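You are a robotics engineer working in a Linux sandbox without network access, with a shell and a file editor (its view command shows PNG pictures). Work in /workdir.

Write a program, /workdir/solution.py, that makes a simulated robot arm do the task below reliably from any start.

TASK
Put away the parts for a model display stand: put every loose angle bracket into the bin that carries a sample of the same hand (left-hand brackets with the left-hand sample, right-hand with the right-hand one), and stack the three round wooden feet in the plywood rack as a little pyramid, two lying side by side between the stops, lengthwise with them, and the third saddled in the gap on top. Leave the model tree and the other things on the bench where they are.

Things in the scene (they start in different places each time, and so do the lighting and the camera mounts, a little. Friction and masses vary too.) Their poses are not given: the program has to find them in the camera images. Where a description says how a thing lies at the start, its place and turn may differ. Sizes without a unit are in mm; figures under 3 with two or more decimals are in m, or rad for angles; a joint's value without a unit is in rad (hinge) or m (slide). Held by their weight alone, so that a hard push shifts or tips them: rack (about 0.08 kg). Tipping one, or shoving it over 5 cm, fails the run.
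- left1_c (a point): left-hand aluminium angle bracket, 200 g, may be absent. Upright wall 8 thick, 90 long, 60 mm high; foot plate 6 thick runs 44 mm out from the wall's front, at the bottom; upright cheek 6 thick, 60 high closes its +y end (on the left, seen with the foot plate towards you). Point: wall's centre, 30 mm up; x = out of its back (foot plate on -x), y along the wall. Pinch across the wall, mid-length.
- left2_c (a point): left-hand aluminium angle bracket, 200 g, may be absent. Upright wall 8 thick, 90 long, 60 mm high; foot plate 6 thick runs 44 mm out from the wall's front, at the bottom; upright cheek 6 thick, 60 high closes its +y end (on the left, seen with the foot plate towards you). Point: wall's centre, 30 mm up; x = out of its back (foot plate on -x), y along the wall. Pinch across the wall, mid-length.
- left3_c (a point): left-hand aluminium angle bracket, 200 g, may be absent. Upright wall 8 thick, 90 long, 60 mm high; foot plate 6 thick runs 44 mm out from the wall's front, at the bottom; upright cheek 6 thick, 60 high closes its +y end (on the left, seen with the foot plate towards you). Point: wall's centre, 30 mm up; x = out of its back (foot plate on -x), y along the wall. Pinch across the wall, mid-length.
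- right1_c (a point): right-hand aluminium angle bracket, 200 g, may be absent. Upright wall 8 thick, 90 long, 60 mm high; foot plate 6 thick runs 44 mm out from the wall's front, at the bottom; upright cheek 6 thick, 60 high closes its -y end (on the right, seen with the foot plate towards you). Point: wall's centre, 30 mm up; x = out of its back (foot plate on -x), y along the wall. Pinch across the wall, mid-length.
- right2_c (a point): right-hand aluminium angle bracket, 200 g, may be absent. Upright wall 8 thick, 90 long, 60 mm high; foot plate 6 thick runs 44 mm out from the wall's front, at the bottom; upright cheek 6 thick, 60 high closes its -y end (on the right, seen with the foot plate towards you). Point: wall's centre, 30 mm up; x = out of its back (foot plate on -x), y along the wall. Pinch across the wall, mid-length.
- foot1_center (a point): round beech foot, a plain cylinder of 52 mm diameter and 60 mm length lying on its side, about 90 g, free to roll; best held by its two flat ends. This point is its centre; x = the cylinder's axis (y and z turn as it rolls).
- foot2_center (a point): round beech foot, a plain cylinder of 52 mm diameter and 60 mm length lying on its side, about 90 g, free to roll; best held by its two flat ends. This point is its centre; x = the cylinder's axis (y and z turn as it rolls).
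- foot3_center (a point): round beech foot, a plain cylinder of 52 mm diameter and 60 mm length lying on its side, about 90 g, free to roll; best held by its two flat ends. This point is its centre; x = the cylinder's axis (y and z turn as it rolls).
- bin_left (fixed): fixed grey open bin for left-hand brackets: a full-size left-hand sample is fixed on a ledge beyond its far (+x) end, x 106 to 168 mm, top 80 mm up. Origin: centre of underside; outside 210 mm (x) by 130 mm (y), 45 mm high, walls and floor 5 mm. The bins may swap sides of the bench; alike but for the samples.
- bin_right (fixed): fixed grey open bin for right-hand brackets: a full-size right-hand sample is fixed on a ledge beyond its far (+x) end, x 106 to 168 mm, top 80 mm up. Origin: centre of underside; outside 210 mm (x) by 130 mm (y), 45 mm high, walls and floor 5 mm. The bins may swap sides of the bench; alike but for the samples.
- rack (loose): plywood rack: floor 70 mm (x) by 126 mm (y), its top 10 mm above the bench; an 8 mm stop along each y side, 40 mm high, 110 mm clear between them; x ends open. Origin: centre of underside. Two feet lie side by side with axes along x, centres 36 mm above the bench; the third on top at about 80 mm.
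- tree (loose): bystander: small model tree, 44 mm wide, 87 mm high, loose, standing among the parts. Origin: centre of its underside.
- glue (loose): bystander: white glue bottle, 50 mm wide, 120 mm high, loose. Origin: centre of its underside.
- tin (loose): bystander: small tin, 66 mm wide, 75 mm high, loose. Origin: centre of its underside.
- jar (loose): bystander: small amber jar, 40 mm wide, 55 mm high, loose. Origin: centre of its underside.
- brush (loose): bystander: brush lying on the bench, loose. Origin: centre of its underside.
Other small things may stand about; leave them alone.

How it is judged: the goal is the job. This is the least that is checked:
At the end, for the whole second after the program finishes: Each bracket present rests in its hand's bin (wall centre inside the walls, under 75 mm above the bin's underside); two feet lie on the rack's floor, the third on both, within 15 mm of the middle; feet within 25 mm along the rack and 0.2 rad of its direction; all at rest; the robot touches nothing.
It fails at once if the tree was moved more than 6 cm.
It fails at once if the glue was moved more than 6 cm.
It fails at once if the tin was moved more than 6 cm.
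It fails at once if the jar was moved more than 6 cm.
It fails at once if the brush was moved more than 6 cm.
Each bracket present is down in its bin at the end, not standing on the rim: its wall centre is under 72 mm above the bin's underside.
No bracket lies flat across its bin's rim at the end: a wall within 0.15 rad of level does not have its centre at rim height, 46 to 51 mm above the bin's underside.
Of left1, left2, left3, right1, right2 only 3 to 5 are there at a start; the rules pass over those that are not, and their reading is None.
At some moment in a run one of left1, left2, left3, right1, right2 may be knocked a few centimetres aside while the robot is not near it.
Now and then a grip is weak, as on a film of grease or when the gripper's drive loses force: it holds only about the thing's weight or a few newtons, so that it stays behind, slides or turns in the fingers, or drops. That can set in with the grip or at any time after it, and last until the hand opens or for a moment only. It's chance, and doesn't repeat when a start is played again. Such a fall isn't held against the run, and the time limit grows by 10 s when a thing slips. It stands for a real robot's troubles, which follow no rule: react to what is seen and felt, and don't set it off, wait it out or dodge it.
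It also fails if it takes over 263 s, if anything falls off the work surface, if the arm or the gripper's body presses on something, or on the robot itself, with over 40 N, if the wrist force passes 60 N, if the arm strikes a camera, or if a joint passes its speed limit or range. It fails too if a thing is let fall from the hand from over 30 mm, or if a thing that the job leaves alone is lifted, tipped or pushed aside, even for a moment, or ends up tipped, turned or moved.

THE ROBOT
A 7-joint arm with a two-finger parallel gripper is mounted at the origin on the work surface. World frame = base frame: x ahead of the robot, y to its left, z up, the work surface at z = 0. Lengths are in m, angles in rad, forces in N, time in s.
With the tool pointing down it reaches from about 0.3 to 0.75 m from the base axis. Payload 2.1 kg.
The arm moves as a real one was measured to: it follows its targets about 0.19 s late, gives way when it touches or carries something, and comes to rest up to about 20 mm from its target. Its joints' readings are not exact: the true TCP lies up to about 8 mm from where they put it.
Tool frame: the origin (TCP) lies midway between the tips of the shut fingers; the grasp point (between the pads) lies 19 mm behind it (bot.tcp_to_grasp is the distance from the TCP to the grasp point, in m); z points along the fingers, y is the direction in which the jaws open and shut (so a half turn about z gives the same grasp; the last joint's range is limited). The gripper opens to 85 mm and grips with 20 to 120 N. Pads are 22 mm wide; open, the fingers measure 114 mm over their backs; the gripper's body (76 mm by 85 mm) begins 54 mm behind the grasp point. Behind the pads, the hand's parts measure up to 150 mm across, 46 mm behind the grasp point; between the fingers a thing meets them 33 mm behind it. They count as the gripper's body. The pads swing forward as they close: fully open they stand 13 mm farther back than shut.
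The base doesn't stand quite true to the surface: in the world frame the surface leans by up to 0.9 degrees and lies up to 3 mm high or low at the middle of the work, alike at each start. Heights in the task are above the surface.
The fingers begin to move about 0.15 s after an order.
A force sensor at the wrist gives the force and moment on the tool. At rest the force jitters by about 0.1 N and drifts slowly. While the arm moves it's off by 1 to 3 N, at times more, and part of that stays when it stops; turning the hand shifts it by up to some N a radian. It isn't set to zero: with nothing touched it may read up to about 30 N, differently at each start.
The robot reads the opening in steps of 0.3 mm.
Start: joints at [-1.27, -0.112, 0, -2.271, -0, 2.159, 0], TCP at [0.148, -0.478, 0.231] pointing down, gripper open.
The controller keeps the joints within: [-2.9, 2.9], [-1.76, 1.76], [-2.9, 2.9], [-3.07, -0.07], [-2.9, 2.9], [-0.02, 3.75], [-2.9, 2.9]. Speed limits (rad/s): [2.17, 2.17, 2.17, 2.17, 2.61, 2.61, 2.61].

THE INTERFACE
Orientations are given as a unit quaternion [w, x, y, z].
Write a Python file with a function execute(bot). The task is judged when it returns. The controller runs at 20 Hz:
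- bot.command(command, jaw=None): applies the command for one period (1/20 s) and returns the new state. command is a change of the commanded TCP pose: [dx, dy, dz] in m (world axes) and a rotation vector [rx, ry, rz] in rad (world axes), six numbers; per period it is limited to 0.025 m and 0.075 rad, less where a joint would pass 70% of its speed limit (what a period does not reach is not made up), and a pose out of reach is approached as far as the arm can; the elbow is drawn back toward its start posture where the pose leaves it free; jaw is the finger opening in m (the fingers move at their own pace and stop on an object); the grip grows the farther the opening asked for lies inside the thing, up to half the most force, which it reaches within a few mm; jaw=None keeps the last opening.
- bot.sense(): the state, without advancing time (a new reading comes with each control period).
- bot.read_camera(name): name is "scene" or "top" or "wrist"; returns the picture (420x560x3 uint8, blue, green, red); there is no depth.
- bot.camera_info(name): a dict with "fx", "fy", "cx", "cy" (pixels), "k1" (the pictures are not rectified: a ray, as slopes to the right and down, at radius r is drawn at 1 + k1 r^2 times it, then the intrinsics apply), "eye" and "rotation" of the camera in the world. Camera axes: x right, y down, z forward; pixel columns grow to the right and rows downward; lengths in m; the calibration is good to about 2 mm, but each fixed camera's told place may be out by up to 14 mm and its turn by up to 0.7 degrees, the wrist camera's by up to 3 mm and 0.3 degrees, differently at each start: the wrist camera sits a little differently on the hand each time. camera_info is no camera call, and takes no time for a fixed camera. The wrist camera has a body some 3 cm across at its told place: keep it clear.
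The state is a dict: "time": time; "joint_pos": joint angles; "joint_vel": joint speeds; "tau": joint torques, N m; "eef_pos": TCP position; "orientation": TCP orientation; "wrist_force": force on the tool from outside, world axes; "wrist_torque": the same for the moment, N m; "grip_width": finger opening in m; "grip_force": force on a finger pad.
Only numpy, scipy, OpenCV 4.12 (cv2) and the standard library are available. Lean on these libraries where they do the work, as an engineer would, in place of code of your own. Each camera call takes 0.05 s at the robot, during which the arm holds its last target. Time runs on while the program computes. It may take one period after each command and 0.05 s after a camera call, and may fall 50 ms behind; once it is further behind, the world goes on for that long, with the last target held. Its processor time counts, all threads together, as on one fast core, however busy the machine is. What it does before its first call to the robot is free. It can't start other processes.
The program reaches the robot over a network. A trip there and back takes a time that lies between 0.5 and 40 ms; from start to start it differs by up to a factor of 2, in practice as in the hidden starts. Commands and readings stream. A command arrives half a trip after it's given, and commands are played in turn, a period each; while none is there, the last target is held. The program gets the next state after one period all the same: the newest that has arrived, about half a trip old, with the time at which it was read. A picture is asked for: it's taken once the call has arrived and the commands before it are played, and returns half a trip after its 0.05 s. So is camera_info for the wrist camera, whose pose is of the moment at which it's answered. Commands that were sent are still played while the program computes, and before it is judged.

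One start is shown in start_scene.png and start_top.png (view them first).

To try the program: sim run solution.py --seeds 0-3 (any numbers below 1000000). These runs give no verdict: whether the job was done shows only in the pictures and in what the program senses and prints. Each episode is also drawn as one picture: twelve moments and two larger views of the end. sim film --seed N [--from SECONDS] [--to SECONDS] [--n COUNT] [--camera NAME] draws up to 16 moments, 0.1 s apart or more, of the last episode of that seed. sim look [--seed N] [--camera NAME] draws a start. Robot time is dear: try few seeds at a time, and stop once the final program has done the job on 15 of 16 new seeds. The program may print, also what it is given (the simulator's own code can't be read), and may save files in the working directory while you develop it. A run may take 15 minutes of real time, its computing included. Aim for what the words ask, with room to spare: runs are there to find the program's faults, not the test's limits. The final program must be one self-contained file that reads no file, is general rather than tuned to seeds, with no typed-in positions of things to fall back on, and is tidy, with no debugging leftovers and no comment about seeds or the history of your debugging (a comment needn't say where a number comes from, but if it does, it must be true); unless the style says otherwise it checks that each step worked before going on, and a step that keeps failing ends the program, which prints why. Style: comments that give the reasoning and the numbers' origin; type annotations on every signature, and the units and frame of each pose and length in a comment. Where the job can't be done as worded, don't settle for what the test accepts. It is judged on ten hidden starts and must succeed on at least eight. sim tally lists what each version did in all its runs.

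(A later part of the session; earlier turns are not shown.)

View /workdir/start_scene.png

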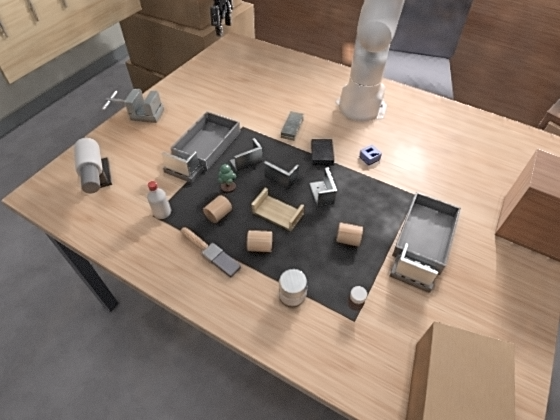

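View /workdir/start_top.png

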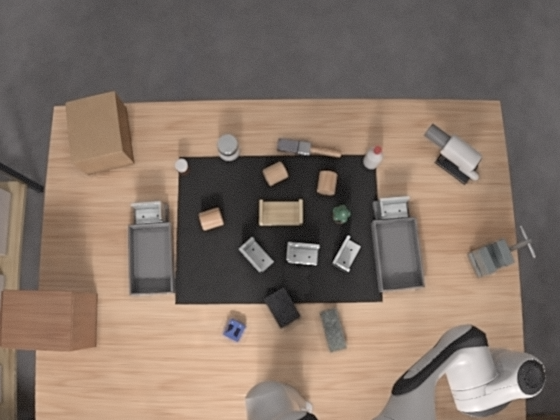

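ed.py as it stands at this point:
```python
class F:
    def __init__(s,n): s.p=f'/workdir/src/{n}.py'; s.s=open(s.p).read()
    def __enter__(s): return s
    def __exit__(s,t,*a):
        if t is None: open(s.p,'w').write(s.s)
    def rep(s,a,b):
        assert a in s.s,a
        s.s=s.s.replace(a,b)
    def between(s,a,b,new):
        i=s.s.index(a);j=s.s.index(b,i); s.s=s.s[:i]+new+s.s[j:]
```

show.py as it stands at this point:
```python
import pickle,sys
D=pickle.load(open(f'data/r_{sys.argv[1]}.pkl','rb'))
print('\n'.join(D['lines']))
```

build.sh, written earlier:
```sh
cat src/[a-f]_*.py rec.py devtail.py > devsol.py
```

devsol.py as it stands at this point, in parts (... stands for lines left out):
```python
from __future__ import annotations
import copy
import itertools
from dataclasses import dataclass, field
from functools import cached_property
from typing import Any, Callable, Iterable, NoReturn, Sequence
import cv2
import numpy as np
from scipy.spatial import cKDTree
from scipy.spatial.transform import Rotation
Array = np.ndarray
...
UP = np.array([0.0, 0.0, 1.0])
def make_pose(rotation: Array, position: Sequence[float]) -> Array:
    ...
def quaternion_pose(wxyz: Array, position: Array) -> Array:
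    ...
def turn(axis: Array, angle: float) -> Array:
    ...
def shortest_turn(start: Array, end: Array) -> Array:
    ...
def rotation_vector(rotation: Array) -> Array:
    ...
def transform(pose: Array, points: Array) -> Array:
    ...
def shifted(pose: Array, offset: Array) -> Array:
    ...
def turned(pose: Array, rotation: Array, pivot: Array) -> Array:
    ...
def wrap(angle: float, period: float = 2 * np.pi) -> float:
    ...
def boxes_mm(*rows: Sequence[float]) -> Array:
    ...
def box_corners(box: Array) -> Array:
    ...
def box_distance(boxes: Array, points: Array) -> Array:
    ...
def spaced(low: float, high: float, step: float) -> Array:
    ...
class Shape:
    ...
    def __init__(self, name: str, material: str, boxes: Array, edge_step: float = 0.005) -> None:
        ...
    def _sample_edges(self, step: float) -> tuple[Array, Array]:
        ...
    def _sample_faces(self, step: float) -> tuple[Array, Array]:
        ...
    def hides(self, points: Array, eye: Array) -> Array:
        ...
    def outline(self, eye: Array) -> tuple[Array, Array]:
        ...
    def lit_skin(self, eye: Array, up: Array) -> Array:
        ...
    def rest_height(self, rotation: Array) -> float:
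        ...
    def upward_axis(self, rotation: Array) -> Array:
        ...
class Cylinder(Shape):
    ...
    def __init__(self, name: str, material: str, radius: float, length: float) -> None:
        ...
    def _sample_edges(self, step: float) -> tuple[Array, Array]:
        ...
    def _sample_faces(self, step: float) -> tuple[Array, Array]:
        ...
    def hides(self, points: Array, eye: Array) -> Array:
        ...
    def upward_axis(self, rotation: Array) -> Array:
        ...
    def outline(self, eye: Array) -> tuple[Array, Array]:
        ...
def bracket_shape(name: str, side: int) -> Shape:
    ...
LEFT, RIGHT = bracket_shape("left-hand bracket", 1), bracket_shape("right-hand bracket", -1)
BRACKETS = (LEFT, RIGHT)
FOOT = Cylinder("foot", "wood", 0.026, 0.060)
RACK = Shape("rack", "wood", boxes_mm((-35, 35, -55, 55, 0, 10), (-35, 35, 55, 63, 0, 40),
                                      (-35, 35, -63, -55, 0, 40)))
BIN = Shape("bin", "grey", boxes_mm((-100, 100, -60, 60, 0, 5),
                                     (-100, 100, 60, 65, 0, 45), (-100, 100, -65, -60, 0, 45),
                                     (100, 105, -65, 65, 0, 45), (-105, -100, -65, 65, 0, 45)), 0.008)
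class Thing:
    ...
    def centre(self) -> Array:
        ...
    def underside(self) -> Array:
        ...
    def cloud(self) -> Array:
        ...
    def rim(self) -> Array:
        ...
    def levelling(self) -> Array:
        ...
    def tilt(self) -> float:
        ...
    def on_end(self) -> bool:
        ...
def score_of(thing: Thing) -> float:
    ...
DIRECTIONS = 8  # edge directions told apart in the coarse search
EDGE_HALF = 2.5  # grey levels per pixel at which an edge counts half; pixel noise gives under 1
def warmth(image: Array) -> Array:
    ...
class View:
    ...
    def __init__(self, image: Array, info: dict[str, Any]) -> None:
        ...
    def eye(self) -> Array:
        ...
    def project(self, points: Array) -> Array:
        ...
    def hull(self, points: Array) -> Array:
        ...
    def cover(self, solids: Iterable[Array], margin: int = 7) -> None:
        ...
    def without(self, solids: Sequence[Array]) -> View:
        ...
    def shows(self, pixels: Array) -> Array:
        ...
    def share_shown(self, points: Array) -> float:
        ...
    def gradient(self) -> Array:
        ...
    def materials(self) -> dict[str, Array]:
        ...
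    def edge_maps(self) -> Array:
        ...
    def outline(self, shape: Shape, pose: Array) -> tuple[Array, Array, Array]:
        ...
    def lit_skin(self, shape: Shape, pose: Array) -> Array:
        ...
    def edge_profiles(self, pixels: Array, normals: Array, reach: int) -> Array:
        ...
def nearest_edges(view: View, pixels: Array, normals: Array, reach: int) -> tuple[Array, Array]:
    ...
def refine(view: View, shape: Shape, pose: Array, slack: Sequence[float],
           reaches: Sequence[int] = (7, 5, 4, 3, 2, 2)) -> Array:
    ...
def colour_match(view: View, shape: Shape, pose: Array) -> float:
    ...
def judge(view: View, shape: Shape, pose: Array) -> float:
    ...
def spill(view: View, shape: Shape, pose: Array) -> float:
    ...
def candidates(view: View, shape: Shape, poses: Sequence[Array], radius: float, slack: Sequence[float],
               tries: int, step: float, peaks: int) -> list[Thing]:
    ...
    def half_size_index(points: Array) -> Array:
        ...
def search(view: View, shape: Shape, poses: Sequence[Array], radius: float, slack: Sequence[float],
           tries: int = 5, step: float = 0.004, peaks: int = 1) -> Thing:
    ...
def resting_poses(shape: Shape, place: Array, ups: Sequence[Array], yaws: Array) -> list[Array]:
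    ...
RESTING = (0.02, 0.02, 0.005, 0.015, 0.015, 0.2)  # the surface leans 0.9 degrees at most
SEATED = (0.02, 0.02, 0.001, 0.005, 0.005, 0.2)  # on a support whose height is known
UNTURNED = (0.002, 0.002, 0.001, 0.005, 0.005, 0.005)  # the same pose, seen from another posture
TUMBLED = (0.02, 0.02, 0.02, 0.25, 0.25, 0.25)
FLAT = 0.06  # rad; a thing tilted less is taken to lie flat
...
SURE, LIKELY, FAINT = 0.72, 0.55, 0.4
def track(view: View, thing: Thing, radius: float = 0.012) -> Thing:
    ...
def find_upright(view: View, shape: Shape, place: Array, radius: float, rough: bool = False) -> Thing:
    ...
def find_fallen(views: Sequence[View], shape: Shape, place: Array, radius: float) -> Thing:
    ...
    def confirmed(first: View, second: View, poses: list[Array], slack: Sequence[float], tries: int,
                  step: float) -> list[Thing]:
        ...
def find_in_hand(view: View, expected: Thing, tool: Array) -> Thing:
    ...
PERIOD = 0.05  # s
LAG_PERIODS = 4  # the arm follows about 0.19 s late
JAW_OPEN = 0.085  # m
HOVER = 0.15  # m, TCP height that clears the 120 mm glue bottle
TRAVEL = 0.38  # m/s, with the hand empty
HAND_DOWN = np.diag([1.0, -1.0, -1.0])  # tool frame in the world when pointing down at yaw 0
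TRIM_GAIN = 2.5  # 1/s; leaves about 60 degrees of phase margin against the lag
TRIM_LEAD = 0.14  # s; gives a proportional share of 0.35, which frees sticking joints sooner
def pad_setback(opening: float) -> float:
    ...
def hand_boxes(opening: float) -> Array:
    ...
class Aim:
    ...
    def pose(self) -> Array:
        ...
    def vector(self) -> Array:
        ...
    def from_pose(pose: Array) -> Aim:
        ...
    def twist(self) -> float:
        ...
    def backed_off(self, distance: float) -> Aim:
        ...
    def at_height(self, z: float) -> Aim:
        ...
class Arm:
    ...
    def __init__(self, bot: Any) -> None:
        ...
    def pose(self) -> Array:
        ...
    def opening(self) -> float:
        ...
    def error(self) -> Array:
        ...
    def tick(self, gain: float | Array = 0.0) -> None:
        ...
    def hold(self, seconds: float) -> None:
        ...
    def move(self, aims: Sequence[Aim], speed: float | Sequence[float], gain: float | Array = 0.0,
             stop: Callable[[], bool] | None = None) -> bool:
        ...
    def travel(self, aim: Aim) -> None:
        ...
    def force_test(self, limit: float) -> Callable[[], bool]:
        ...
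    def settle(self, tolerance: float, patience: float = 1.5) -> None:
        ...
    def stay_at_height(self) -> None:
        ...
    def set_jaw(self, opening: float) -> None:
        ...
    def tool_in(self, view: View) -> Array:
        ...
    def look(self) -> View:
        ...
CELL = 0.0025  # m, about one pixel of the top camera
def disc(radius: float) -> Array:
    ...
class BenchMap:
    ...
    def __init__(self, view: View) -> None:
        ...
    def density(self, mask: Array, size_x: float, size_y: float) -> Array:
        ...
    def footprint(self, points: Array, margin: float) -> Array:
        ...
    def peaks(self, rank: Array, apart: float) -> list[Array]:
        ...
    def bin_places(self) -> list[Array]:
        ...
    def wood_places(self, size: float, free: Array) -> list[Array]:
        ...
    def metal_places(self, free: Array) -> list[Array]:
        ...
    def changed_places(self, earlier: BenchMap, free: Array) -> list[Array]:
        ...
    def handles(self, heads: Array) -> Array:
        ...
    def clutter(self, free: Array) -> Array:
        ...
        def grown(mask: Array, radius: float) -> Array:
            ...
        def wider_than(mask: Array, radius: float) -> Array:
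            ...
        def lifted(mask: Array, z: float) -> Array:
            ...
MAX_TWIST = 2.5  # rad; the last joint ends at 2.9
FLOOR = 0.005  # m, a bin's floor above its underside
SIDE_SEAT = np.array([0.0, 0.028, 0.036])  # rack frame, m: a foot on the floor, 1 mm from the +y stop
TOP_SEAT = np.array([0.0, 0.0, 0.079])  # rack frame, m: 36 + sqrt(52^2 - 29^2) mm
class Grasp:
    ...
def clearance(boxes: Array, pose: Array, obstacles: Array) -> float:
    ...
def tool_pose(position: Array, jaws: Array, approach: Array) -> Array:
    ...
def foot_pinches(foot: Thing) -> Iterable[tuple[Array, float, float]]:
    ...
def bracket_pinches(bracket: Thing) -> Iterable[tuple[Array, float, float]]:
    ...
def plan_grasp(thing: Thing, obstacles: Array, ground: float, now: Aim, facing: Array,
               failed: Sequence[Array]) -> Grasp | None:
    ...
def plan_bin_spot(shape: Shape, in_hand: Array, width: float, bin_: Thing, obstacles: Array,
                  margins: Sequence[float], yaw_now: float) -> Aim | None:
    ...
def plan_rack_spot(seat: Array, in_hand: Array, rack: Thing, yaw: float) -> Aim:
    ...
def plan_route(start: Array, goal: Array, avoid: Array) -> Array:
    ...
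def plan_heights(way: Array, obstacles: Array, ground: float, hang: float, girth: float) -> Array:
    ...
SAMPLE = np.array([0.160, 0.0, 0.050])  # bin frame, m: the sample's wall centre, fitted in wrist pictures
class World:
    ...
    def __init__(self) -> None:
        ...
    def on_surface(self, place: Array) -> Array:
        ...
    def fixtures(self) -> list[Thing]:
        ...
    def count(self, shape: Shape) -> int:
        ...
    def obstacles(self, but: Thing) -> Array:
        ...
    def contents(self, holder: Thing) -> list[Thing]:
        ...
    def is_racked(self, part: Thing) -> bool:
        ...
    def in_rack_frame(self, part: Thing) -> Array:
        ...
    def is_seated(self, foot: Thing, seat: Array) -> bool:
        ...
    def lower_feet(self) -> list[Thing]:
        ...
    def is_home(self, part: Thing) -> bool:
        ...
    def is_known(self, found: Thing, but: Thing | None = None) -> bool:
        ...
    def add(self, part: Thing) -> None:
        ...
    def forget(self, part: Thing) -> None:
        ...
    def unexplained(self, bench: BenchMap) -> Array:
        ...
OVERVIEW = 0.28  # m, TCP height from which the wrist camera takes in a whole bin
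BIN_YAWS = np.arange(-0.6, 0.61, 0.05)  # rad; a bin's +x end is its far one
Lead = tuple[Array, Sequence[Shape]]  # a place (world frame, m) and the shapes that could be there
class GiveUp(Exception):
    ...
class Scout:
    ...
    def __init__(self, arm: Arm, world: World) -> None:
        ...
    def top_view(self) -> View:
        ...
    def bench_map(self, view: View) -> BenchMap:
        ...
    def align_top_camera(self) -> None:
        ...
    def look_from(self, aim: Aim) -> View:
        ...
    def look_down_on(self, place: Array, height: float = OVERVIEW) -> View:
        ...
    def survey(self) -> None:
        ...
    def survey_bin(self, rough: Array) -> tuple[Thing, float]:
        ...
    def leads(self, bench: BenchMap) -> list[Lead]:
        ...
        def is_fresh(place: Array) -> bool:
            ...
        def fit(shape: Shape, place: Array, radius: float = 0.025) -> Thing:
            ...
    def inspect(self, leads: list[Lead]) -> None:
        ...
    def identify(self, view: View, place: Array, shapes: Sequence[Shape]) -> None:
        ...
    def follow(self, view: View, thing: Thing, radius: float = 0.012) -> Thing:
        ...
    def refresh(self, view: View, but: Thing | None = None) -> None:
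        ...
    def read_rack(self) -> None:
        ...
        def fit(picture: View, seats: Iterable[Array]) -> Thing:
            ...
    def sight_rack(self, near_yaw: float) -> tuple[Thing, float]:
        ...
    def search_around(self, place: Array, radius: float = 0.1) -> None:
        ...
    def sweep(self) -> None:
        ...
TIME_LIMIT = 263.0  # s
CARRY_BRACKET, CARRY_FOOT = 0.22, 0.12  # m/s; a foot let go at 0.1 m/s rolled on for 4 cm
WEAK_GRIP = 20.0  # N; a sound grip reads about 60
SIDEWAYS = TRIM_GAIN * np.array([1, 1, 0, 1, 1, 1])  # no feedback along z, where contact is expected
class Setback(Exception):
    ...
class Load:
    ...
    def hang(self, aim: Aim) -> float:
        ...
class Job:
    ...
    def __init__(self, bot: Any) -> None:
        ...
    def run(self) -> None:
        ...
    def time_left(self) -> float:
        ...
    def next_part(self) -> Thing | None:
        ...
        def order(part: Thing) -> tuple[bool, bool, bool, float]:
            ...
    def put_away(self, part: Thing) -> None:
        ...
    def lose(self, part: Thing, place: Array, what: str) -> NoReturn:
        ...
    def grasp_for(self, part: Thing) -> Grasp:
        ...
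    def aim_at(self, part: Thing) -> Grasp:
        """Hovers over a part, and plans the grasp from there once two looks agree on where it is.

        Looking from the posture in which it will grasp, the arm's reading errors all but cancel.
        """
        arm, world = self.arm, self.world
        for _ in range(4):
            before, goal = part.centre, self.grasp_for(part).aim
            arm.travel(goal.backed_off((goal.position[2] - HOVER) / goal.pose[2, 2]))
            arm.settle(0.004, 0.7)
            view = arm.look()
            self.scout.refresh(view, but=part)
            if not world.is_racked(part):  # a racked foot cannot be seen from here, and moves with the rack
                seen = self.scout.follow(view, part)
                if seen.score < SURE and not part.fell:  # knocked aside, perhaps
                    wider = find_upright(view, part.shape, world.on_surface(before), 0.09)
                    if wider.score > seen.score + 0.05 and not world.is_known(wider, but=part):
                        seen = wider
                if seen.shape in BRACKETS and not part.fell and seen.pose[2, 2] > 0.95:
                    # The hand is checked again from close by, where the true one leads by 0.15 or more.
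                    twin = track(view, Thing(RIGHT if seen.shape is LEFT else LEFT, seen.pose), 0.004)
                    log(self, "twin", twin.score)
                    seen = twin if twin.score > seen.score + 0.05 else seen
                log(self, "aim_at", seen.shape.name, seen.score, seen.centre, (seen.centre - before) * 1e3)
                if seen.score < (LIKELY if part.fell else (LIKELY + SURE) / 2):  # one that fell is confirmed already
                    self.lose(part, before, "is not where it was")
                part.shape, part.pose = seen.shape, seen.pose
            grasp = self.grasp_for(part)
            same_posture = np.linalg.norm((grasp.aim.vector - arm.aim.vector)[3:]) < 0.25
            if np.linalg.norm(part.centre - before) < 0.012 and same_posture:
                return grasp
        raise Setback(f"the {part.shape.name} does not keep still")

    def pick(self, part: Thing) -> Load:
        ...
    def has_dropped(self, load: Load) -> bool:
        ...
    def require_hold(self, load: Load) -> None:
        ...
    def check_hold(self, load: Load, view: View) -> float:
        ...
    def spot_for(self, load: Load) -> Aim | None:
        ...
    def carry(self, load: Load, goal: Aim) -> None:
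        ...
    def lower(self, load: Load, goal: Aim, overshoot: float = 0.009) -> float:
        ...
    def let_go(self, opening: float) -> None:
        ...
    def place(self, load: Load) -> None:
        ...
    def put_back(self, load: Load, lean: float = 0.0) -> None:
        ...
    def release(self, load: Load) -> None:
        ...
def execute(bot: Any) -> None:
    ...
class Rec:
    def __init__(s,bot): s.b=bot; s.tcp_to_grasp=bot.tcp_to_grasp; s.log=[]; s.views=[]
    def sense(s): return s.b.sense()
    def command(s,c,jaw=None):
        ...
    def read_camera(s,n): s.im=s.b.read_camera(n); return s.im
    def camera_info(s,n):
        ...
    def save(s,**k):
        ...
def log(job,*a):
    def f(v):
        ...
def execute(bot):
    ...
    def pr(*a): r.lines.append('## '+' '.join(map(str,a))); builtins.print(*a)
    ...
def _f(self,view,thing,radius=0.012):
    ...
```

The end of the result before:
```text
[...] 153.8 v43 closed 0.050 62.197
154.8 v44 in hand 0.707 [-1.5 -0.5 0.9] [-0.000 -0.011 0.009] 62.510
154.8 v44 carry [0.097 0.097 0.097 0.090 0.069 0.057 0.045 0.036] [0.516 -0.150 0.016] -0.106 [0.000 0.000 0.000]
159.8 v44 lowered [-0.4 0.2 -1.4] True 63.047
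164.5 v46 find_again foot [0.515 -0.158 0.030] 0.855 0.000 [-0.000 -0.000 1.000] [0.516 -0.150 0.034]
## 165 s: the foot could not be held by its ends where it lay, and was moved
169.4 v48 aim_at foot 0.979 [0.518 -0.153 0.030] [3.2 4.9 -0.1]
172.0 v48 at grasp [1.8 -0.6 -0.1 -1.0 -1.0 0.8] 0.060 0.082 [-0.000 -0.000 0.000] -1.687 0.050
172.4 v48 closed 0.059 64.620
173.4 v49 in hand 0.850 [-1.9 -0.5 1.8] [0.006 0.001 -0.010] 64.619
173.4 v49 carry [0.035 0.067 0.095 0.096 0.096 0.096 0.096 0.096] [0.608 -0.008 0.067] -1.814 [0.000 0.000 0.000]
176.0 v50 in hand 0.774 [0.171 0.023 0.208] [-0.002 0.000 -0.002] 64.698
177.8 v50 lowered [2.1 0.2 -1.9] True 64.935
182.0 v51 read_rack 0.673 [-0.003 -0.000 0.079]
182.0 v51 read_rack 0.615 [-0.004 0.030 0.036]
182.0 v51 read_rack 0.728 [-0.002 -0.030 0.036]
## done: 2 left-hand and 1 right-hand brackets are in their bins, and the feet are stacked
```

```bash
cd /workdir; python - <<'E'
from ed import F
with F('f_task') as f:
    f.between("                if seen.score < (LIKELY if part.fell","                    self.lose(part, before",'''                # Less will do for one that two views have confirmed, or that gets another look anyway.
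                lenient = part.fell or np.linalg.norm(seen.centre - before) > 0.012
                if seen.score < (LIKELY if lenient else (LIKELY + SURE) / 2):
''')
E
sh build.sh; cat > inj_top.py <<'E'
_pa=Job.put_away; _seen=set(); _fp=foot_pinches
def _put(self,part):
    global foot_pinches
    k=part.shape is FOOT
    if k in _seen: return _pa(self,part)
    _seen.add(k)
    if k: foot_pinches=lambda f:list(_fp(f))[-1:]
    load=self.pick(part); foot_pinches=_fp
    self.put_back(load,1.1)
Job.put_away=_put
E
(cat devsol.py inj_top.py) > x.py; sim run x.py --seeds 3; python show.py c57f1 | grep -v refresh | awk '$1>10 || /##/'
(cat devsol.py; echo "DROPS={False:{1:.11,3:.1},True:{3:.05}}"; cat inj_drop.py) > x.py; sim run x.py --seeds 2; python show.py e0139 | grep -v refresh | awk '$1>10 || /##/'
```

```text
seed 3: ran (171.16 s, 50.31 s of it while the program computed)
  peaks (forces smoothed over 0.04 s; joint_speed as a share of its limit): {'wrist_N': 10.94, 'joint_speed': 0.71}
  printed:
    65 s: the right-hand bracket could not be reached: the fingers met something
    82 s: the right-hand bracket could not be reached: the fingers met something
    123 s: the left-hand bracket was not pinched: the fingers closed to 0 mm
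    136 s: the left-hand bracket was not pinched: the fingers closed to 0 mm
    150 s: the left-hand bracket was not pinched: the fingers closed to 0 mm
    165 s: the left-hand bracket was not pinched: the fingers closed to 0 mm
    stopped: six attempts in a row failed
    saved c57f1
seed 3 drawn, picture: /workdir/pics/film_23_3.png
1 run
10.4 v5 bin [0.480 0.384 0.031] 0.641 0.496 0.651
10.4 v5 align [1.0 0.0 0.0 -0.0 1.0 0.0] [8.0 1.0 -2.0 -14.0 1.0 2.0 0.0 -1.0 1.0 0.0 -1.0 -2.0 -2.0 -0.0 2.0 1.0 -1.0 -0.0]
12.6 v6 twin 0.654
12.6 v6 aim_at left-hand bracket 0.911 [0.580 0.207 0.038] [-1.8 6.1 1.9]
15.0 v6 at grasp [-0.1 0.4 -0.6 2.5 -0.4 -4.0] 0.008 0.030 [0.000 -0.004 0.000] 0.354 0.050
15.4 v6 closed 0.007 61.580
16.4 v7 in hand 0.660 [-1.4 0.6 1.6] [-0.009 0.006 -0.006] 61.315
16.4 v7 carry [0.148 0.148 0.148 0.148 0.148 0.148 0.148 0.148] [0.581 0.201 0.068] 0.332 [-0.4 1.0 0.0]
23.9 v7 lowered [-98.1 -8.8 -3.6] True 61.833
29.9 v9 find_again left-hand bracket [0.535 0.280 0.040] 0.187 0.000 [-0.000 -0.000 -1.000] [0.581 0.201 0.036]
37.9 v10 changed [0.235 -0.540 0.000] [0.273 -0.108 0.000] [0.443 0.157 0.000] [0.783 -0.533 0.000] [0.670 0.075 0.000] [0.315 -0.535 0.000] [0.525 -0.585 0.000] [0.705 -0.513 0.000] [0.225 -0.305 0.000]
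41.5 v12 find_again left-hand bracket [0.273 -0.511 0.037] 0.193 0.093 [-0.996 0.080 -0.047] [0.235 -0.540 0.000]
46.7 v14   wider 0.702 [-24.7 62.3 -0.6]
46.7 v14 find_again left-hand bracket [0.290 -0.115 0.037] 0.330 0.000 [0.000 -0.000 -1.000] [0.273 -0.108 0.000]
51.0 v16 find_again left-hand bracket [0.445 0.157 0.039] 0.746 0.002 [-0.002 -0.000 1.000] [0.443 0.157 0.000]
53.4 v17 identify [0.666 0.051 0.007] right-hand bracket [0.669 0.054 0.041] [0.532 0.833]
56.1 v18   wider 0.768 [-28.2 69.0 0.4]
56.1 v18 twin 0.479
56.1 v18 aim_at right-hand bracket 0.765 [0.665 0.058 0.038] [-4.3 4.9 -2.9]
62.2 v19 read_rack 0.353 [-0.005 0.037 0.036]
62.2 v19 read_rack 0.321 [-0.006 -0.036 0.036]
65.3 v21 find_again right-hand bracket [0.666 0.053 0.040] 0.680 0.004 [-0.004 -0.000 1.000] [0.665 0.058 0.038]
## 65 s: the right-hand bracket could not be reached: the fingers met something
72.9 v22 aim_at right-hand bracket 0.855 [0.668 0.057 0.038] [2.0 3.9 -2.1]
79.1 v23   wider 0.704 [-23.7 72.0 -2.1]
79.1 v23 read_rack 0.333 [-0.006 -0.036 0.036]
79.1 v23 read_rack 0.305 [0.004 0.037 0.036]
82.2 v25   wider 0.797 [-23.3 67.4 1.7]
82.2 v25 find_again right-hand bracket [0.743 0.118 0.055] 0.273 0.000 [-0.000 -1.000 -0.000] [0.668 0.057 0.038]
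## 82 s: the right-hand bracket could not be reached: the fingers met something
87.7 v26 changed [0.540 -0.530 0.000] [0.618 -0.550 0.000] [0.770 -0.468 0.000] [0.260 -0.108 0.000] [0.685 -0.505 0.000] [0.820 -0.405 0.000] [0.460 -0.538 0.000] [0.775 -0.553 0.000] [0.220 -0.570 0.000] [0.848 -0.488 0.000] [0.710 -0.600 0.000] [0.745 0.122 0.000]
91.0 v28 find_again right-hand bracket [0.510 -0.506 0.036] 0.163 0.000 [0.000 -0.000 -1.000] [0.540 -0.530 0.000]
95.5 v30 find_again right-hand bracket [0.678 -0.552 0.060] 0.338 0.781 [0.710 0.421 0.564] [0.618 -0.550 0.000]
99.4 v32 find_again right-hand bracket [0.795 -0.512 0.053] 0.453 0.373 [0.339 -0.931 -0.132] [0.770 -0.468 0.000]
104.8 v34 find_again right-hand bracket [0.261 -0.160 0.032] 0.270 0.001 [-1.000 -0.000 -0.001] [0.260 -0.108 0.000]
109.8 v36 find_again right-hand bracket [0.422 0.424 0.036] 0.379 0.002 [-1.000 -0.001 -0.001] [0.482 0.376 0.030]
114.9 v37 aim_at left-hand bracket 0.726 [0.441 0.163 0.037] [-4.0 5.6 -2.4]
117.5 v37 at grasp [0.6 -48.4 -0.8 -1.9 -2.3 1.6] 0.008 0.030 [-0.001 -0.003 0.000] 0.374 0.030
118.0 v37 closed 0.000 0.000
122.7 v39 find_again right-hand bracket [0.445 0.160 0.039] 0.498 0.002 [-0.002 -0.000 1.000] [0.441 0.163 0.037]
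122.7 v39 find_again left-hand bracket [0.441 0.159 0.039] 0.721 0.003 [-0.002 -0.002 1.000] [0.441 0.163 0.037]
## 123 s: the left-hand bracket was not pinched: the fingers closed to 0 mm
128.2 v40 aim_at left-hand bracket 0.767 [0.441 0.162 0.037] [-0.7 3.7 -2.2]
130.9 v40 at grasp [0.2 -49.4 -0.7 -0.7 -1.6 -0.6] 0.008 0.030 [-0.002 -0.004 0.000] 0.374 0.030
131.3 v40 closed 0.000 0.000
136.0 v42 find_again right-hand bracket [0.445 0.155 0.035] 0.503 0.001 [-1.000 0.000 -0.001] [0.441 0.162 0.037]
136.0 v42 find_again left-hand bracket [0.441 0.159 0.039] 0.731 0.003 [-0.002 -0.002 1.000] [0.441 0.162 0.037]
## 136 s: the left-hand bracket was not pinched: the fingers closed to 0 mm
142.2 v43 aim_at left-hand bracket 0.773 [0.441 0.162 0.037] [-0.6 3.7 -2.3]
144.8 v43 at grasp [0.4 -49.0 -0.7 -0.6 -1.6 -0.6] 0.008 0.030 [-0.001 -0.005 0.000] 0.373 0.030
145.3 v43 closed 0.000 0.000
150.0 v45 find_again right-hand bracket [0.442 0.161 0.039] 0.487 0.003 [-0.003 0.000 1.000] [0.441 0.162 0.037]
150.0 v45 find_again left-hand bracket [0.441 0.159 0.039] 0.710 0.003 [-0.002 -0.002 1.000] [0.441 0.162 0.037]
## 150 s: the left-hand bracket was not pinched: the fingers closed to 0 mm
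157.2 v46 aim_at left-hand bracket 0.781 [0.441 0.162 0.037] [-0.7 3.7 -2.3]
159.8 v46 at grasp [0.4 -49.0 -0.7 -0.7 -1.6 -0.5] 0.008 0.030 [-0.001 -0.004 0.000] 0.373 0.030
160.3 v46 closed 0.000 0.000
165.0 v48 find_again right-hand bracket [0.452 0.163 0.039] 0.491 0.002 [-0.002 0.000 1.000] [0.441 0.162 0.037]
165.0 v48 find_again left-hand bracket [0.441 0.159 0.039] 0.714 0.003 [-0.002 -0.002 1.000] [0.441 0.162 0.037]
## 165 s: the left-hand bracket was not pinched: the fingers closed to 0 mm
## stopped: six attempts in a row failed
seed 2: ran (182.08 s, 22.52 s of it while the program computed)
  peaks (forces smoothed over 0.04 s; joint_speed as a share of its limit): {'wrist_N': 4.1, 'joint_speed': 0.52}
  printed:
    26 s: the left-hand bracket slipped from the fingers
    58 s: the left-hand bracket slipped from the fingers
    94 s: the left-hand bracket could not be set down at home
    111 s: the left-hand bracket could not be set down at home
    128 s: the left-hand bracket could not be set down at home
    145 s: the left-hand bracket could not be set down at home
    162 s: the left-hand bracket could not be set down at home
    179 s: the left-hand bracket could not be set down at home
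    stopped: six attempts in a row failed
    saved e0139
seed 2 drawn, picture: /workdir/pics/film_24_2.png
1 run
10.6 v5 bin [0.373 0.352 0.034] 0.626 0.686 0.569
10.6 v5 align [1.0 0.0 0.0 -0.0 1.0 0.0] [-3.0 -2.0 5.0 0.0 2.0 3.0 -0.0 1.0 -2.0 3.0 -0.0 -3.0 3.0 0.0 -1.0 -2.0 2.0 -1.0]
13.0 v6 twin 0.624
13.0 v6 aim_at left-hand bracket 0.918 [0.649 0.206 0.036] [-2.4 5.2 -0.2]
15.5 v6 at grasp [1.8 0.9 -0.1 2.1 -0.0 -1.0] 0.008 0.030 [-0.002 -0.006 0.000] 0.737 0.050
15.9 v6 closed 0.007 61.937
16.9 v7 in hand 0.683 [-0.2 0.4 1.1] [0.003 0.004 -0.002] 60.416
16.9 v7 carry [0.122 0.122 0.122 0.122 0.122 0.122 0.122 0.122] [0.331 0.365 0.048] -1.676 [0.004 0.016 0.000]
19.7 v7 DROP [0.363 0.268 0.120]
25.7 v9 find_again left-hand bracket [0.337 0.368 0.057] 0.729 0.003 [0.001 -1.000 0.003] [0.336 0.348 0.123]
## 26 s: the left-hand bracket slipped from the fingers
29.8 v10 twin 0.674
29.8 v10 aim_at left-hand bracket 0.846 [0.441 -0.125 0.034] [-0.6 5.0 -2.1]
32.5 v10 at grasp [0.8 -0.7 0.2 -3.1 1.7 1.0] 0.008 0.030 [-0.001 -0.001 0.000] 0.167 0.035
33.0 v10 closed 0.007 59.970
33.9 v11 in hand 0.698 [-1.6 0.3 -1.4] [-0.006 0.022 0.005] 59.446
33.9 v11 carry [0.119 0.119 0.119 0.119 0.135 0.152 0.152 0.152] [0.429 0.357 0.043] 1.477 [-0.017 0.008 0.000]
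38.3 v12 in hand 0.627 [0.946 -0.415 -0.150] [-0.016 -0.020 0.003] 59.383
41.8 v12 lowered [0.1 0.2 4.4] True 60.875
44.5 v13 released 0.786 [3.6 -0.2 0.3] [0.038 0.000 0.035]
46.5 v14 aim_at left-hand bracket 0.630 [0.333 0.370 0.060] [1.0 2.0 4.4]
48.8 v14 at grasp [0.1 0.1 0.6 2.0 -2.0 0.0] 0.008 0.030 [0.003 -0.002 0.000] 0.863 0.036
49.1 v14 closed 0.007 60.555
50.1 v15 in hand 0.611 [0.3 -0.1 2.0] [0.004 0.001 0.009] 60.124
50.1 v15 carry [0.155 0.155 0.155 0.155 0.155 0.155 0.155 0.152] [0.322 0.329 0.074] 1.486 [-0.003 -0.003 0.000]
51.3 v15 DROP [0.339 0.347 0.147]
57.9 v17   wider 0.748 [-92.2 13.8 -4.4]
57.9 v17 find_again left-hand bracket [0.387 0.365 0.042] 0.679 0.002 [-0.001 0.001 1.000] [0.323 0.330 0.151]
## 58 s: the left-hand bracket slipped from the fingers
65.3 v18 aim_at left-hand bracket 0.779 [0.383 0.367 0.044] [-3.7 1.3 1.7]
68.0 v18 at grasp [1.3 1.2 0.1 0.1 0.3 -0.7] 0.008 0.030 [0.002 -0.004 0.000] 1.446 0.025
68.4 v18 closed 0.007 60.923
69.4 v19 in hand 0.613 [0.121 0.265 -0.035] [-0.006 0.007 -0.001] 60.168
69.4 v19 carry [0.138 0.138 0.138 0.138 0.138 0.138 0.138 0.138] [0.398 0.358 0.042] 1.477 [-0.010 0.005 0.000]
71.3 v20 in hand 0.565 [-13.3 -0.7 -0.6] [-0.027 0.006 0.001] 60.229
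74.7 v20 lowered [0.2 0.5 3.8] True 61.069
77.4 v21 released 0.805 [3.3 13.2 1.4] [0.010 0.013 0.036]
80.4 v22 twin 0.575
80.4 v22 aim_at left-hand bracket 0.846 [0.486 -0.250 0.033] [-1.9 -0.3 -0.1]
83.0 v22 at grasp [1.0 -1.3 0.2 -4.1 2.3 1.2] 0.008 0.030 [-0.005 -0.002 0.000] 0.747 0.050
83.4 v22 closed 0.007 60.868
84.4 v23 in hand 0.751 [0.606 0.379 0.979] [0.006 -0.012 0.001] 60.712
84.4 v23 carry [0.055 0.055 0.055 0.055 0.055 0.055 0.055 0.055] [0.472 -0.213 0.035] 0.747 [-0.000 0.000 0.000]
89.0 v23 lowered [-1.0 0.1 -1.6] True 61.707
94.0 v25 find_again left-hand bracket [0.491 -0.233 0.035] 0.833 0.004 [-0.004 0.002 1.000] [0.472 -0.213 0.035]
## 94 s: the left-hand bracket could not be set down at home
97.4 v26 aim_at left-hand bracket 0.849 [0.493 -0.228 0.033] [1.3 5.0 -2.3]
100.1 v26 at grasp [2.0 -0.4 0.3 2.6 -1.9 -1.5] 0.008 0.030 [-0.005 -0.002 0.000] 0.739 0.050
100.5 v26 closed 0.007 60.596
101.5 v27 in hand 0.689 [1.3 -0.7 0.0] [-0.026 -0.004 0.005] 60.629
101.5 v27 carry [0.054 0.054 0.054 0.054 0.054 0.054 0.054 0.054] [0.472 -0.213 0.034] 0.739 [-0.000 0.000 0.000]
106.0 v27 lowered [-0.427 0.311 -0.544] True 61.497
110.9 v29 find_again left-hand bracket [0.493 -0.231 0.035] 0.816 0.004 [-0.003 0.002 1.000] [0.472 -0.213 0.035]
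## 111 s: the left-hand bracket could not be set down at home
114.3 v30 aim_at left-hand bracket 0.860 [0.495 -0.226 0.033] [1.4 5.0 -2.3]
117.1 v30 at grasp [1.7 -0.7 -0.0 2.4 -1.2 -2.5] 0.008 0.030 [-0.005 -0.003 0.000] 0.729 0.050
117.5 v30 closed 0.007 61.637
118.5 v31 in hand 0.694 [1.3 -0.7 0.2] [-0.025 -0.003 0.004] 60.528
118.5 v31 carry [0.054 0.054 0.054 0.054 0.054 0.054 0.054 0.054] [0.472 -0.213 0.034] 0.729 [-0.000 0.000 0.000]
123.0 v31 lowered [-0.906 0.592 -0.628] True 62.267
127.9 v33 find_again left-hand bracket [0.495 -0.230 0.035] 0.829 0.005 [-0.005 0.000 1.000] [0.472 -0.213 0.035]
## 128 s: the left-hand bracket could not be set down at home
131.4 v34 aim_at left-hand bracket 0.834 [0.494 -0.227 0.033] [-0.9 3.2 -2.3]
134.2 v34 at grasp [1.9 -0.3 0.0 2.6 -1.5 -6.2] 0.008 0.030 [-0.005 -0.002 0.000] 0.717 0.050
134.6 v34 closed 0.007 60.504
135.5 v35 in hand 0.724 [2.0 0.4 1.4] [0.004 -0.005 -0.007] 60.444
135.5 v35 carry [0.055 0.055 0.055 0.055 0.055 0.055 0.055 0.055] [0.472 -0.213 0.035] 0.717 [-0.000 0.000 0.000]
140.3 v35 lowered [0.2 0.0 -1.3] True 61.009
145.1 v37 find_again left-hand bracket [0.493 -0.232 0.035] 0.837 0.004 [-0.003 0.002 1.000] [0.472 -0.213 0.035]
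## 145 s: the left-hand bracket could not be set down at home
148.6 v38 aim_at left-hand bracket 0.829 [0.495 -0.227 0.033] [1.5 4.9 -2.3]
151.3 v38 at grasp [1.8 -0.4 -0.1 2.8 -1.2 -4.8] 0.008 0.030 [-0.005 -0.002 0.000] 0.704 0.050
151.8 v38 closed 0.007 60.310
152.7 v39 in hand 0.680 [1.4 -0.7 0.2] [-0.027 -0.003 0.000] 60.298
152.7 v39 carry [0.054 0.054 0.054 0.054 0.054 0.054 0.054 0.054] [0.472 -0.213 0.034] 0.704 [-0.000 0.000 0.000]
157.2 v39 lowered [-1.0 0.5 -0.6] True 61.355
162.1 v41 find_again left-hand bracket [0.492 -0.232 0.035] 0.830 0.003 [-0.002 0.002 1.000] [0.472 -0.213 0.035]
## 162 s: the left-hand bracket could not be set down at home
165.5 v42 aim_at left-hand bracket 0.827 [0.494 -0.227 0.033] [1.5 4.9 -2.3]
168.3 v42 at grasp [1.8 -0.4 -0.0 2.7 -1.4 -4.5] 0.008 0.030 [-0.005 -0.002 0.000] 0.693 0.050
168.7 v42 closed 0.007 60.499
169.7 v43 in hand 0.691 [1.5 -0.6 0.1] [-0.025 -0.001 0.003] 60.423
169.7 v43 carry [0.054 0.054 0.054 0.054 0.054 0.054 0.054 0.054] [0.472 -0.213 0.034] 0.693 [-0.000 0.000 0.000]
174.1 v43 lowered [-0.861 0.503 -0.512] True 62.038
179.0 v45 find_again left-hand bracket [0.492 -0.232 0.035] 0.816 0.002 [-0.002 0.002 1.000] [0.472 -0.213 0.035]
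## 179 s: the left-hand bracket could not be set down at home
## stopped: six attempts in a row failed
```

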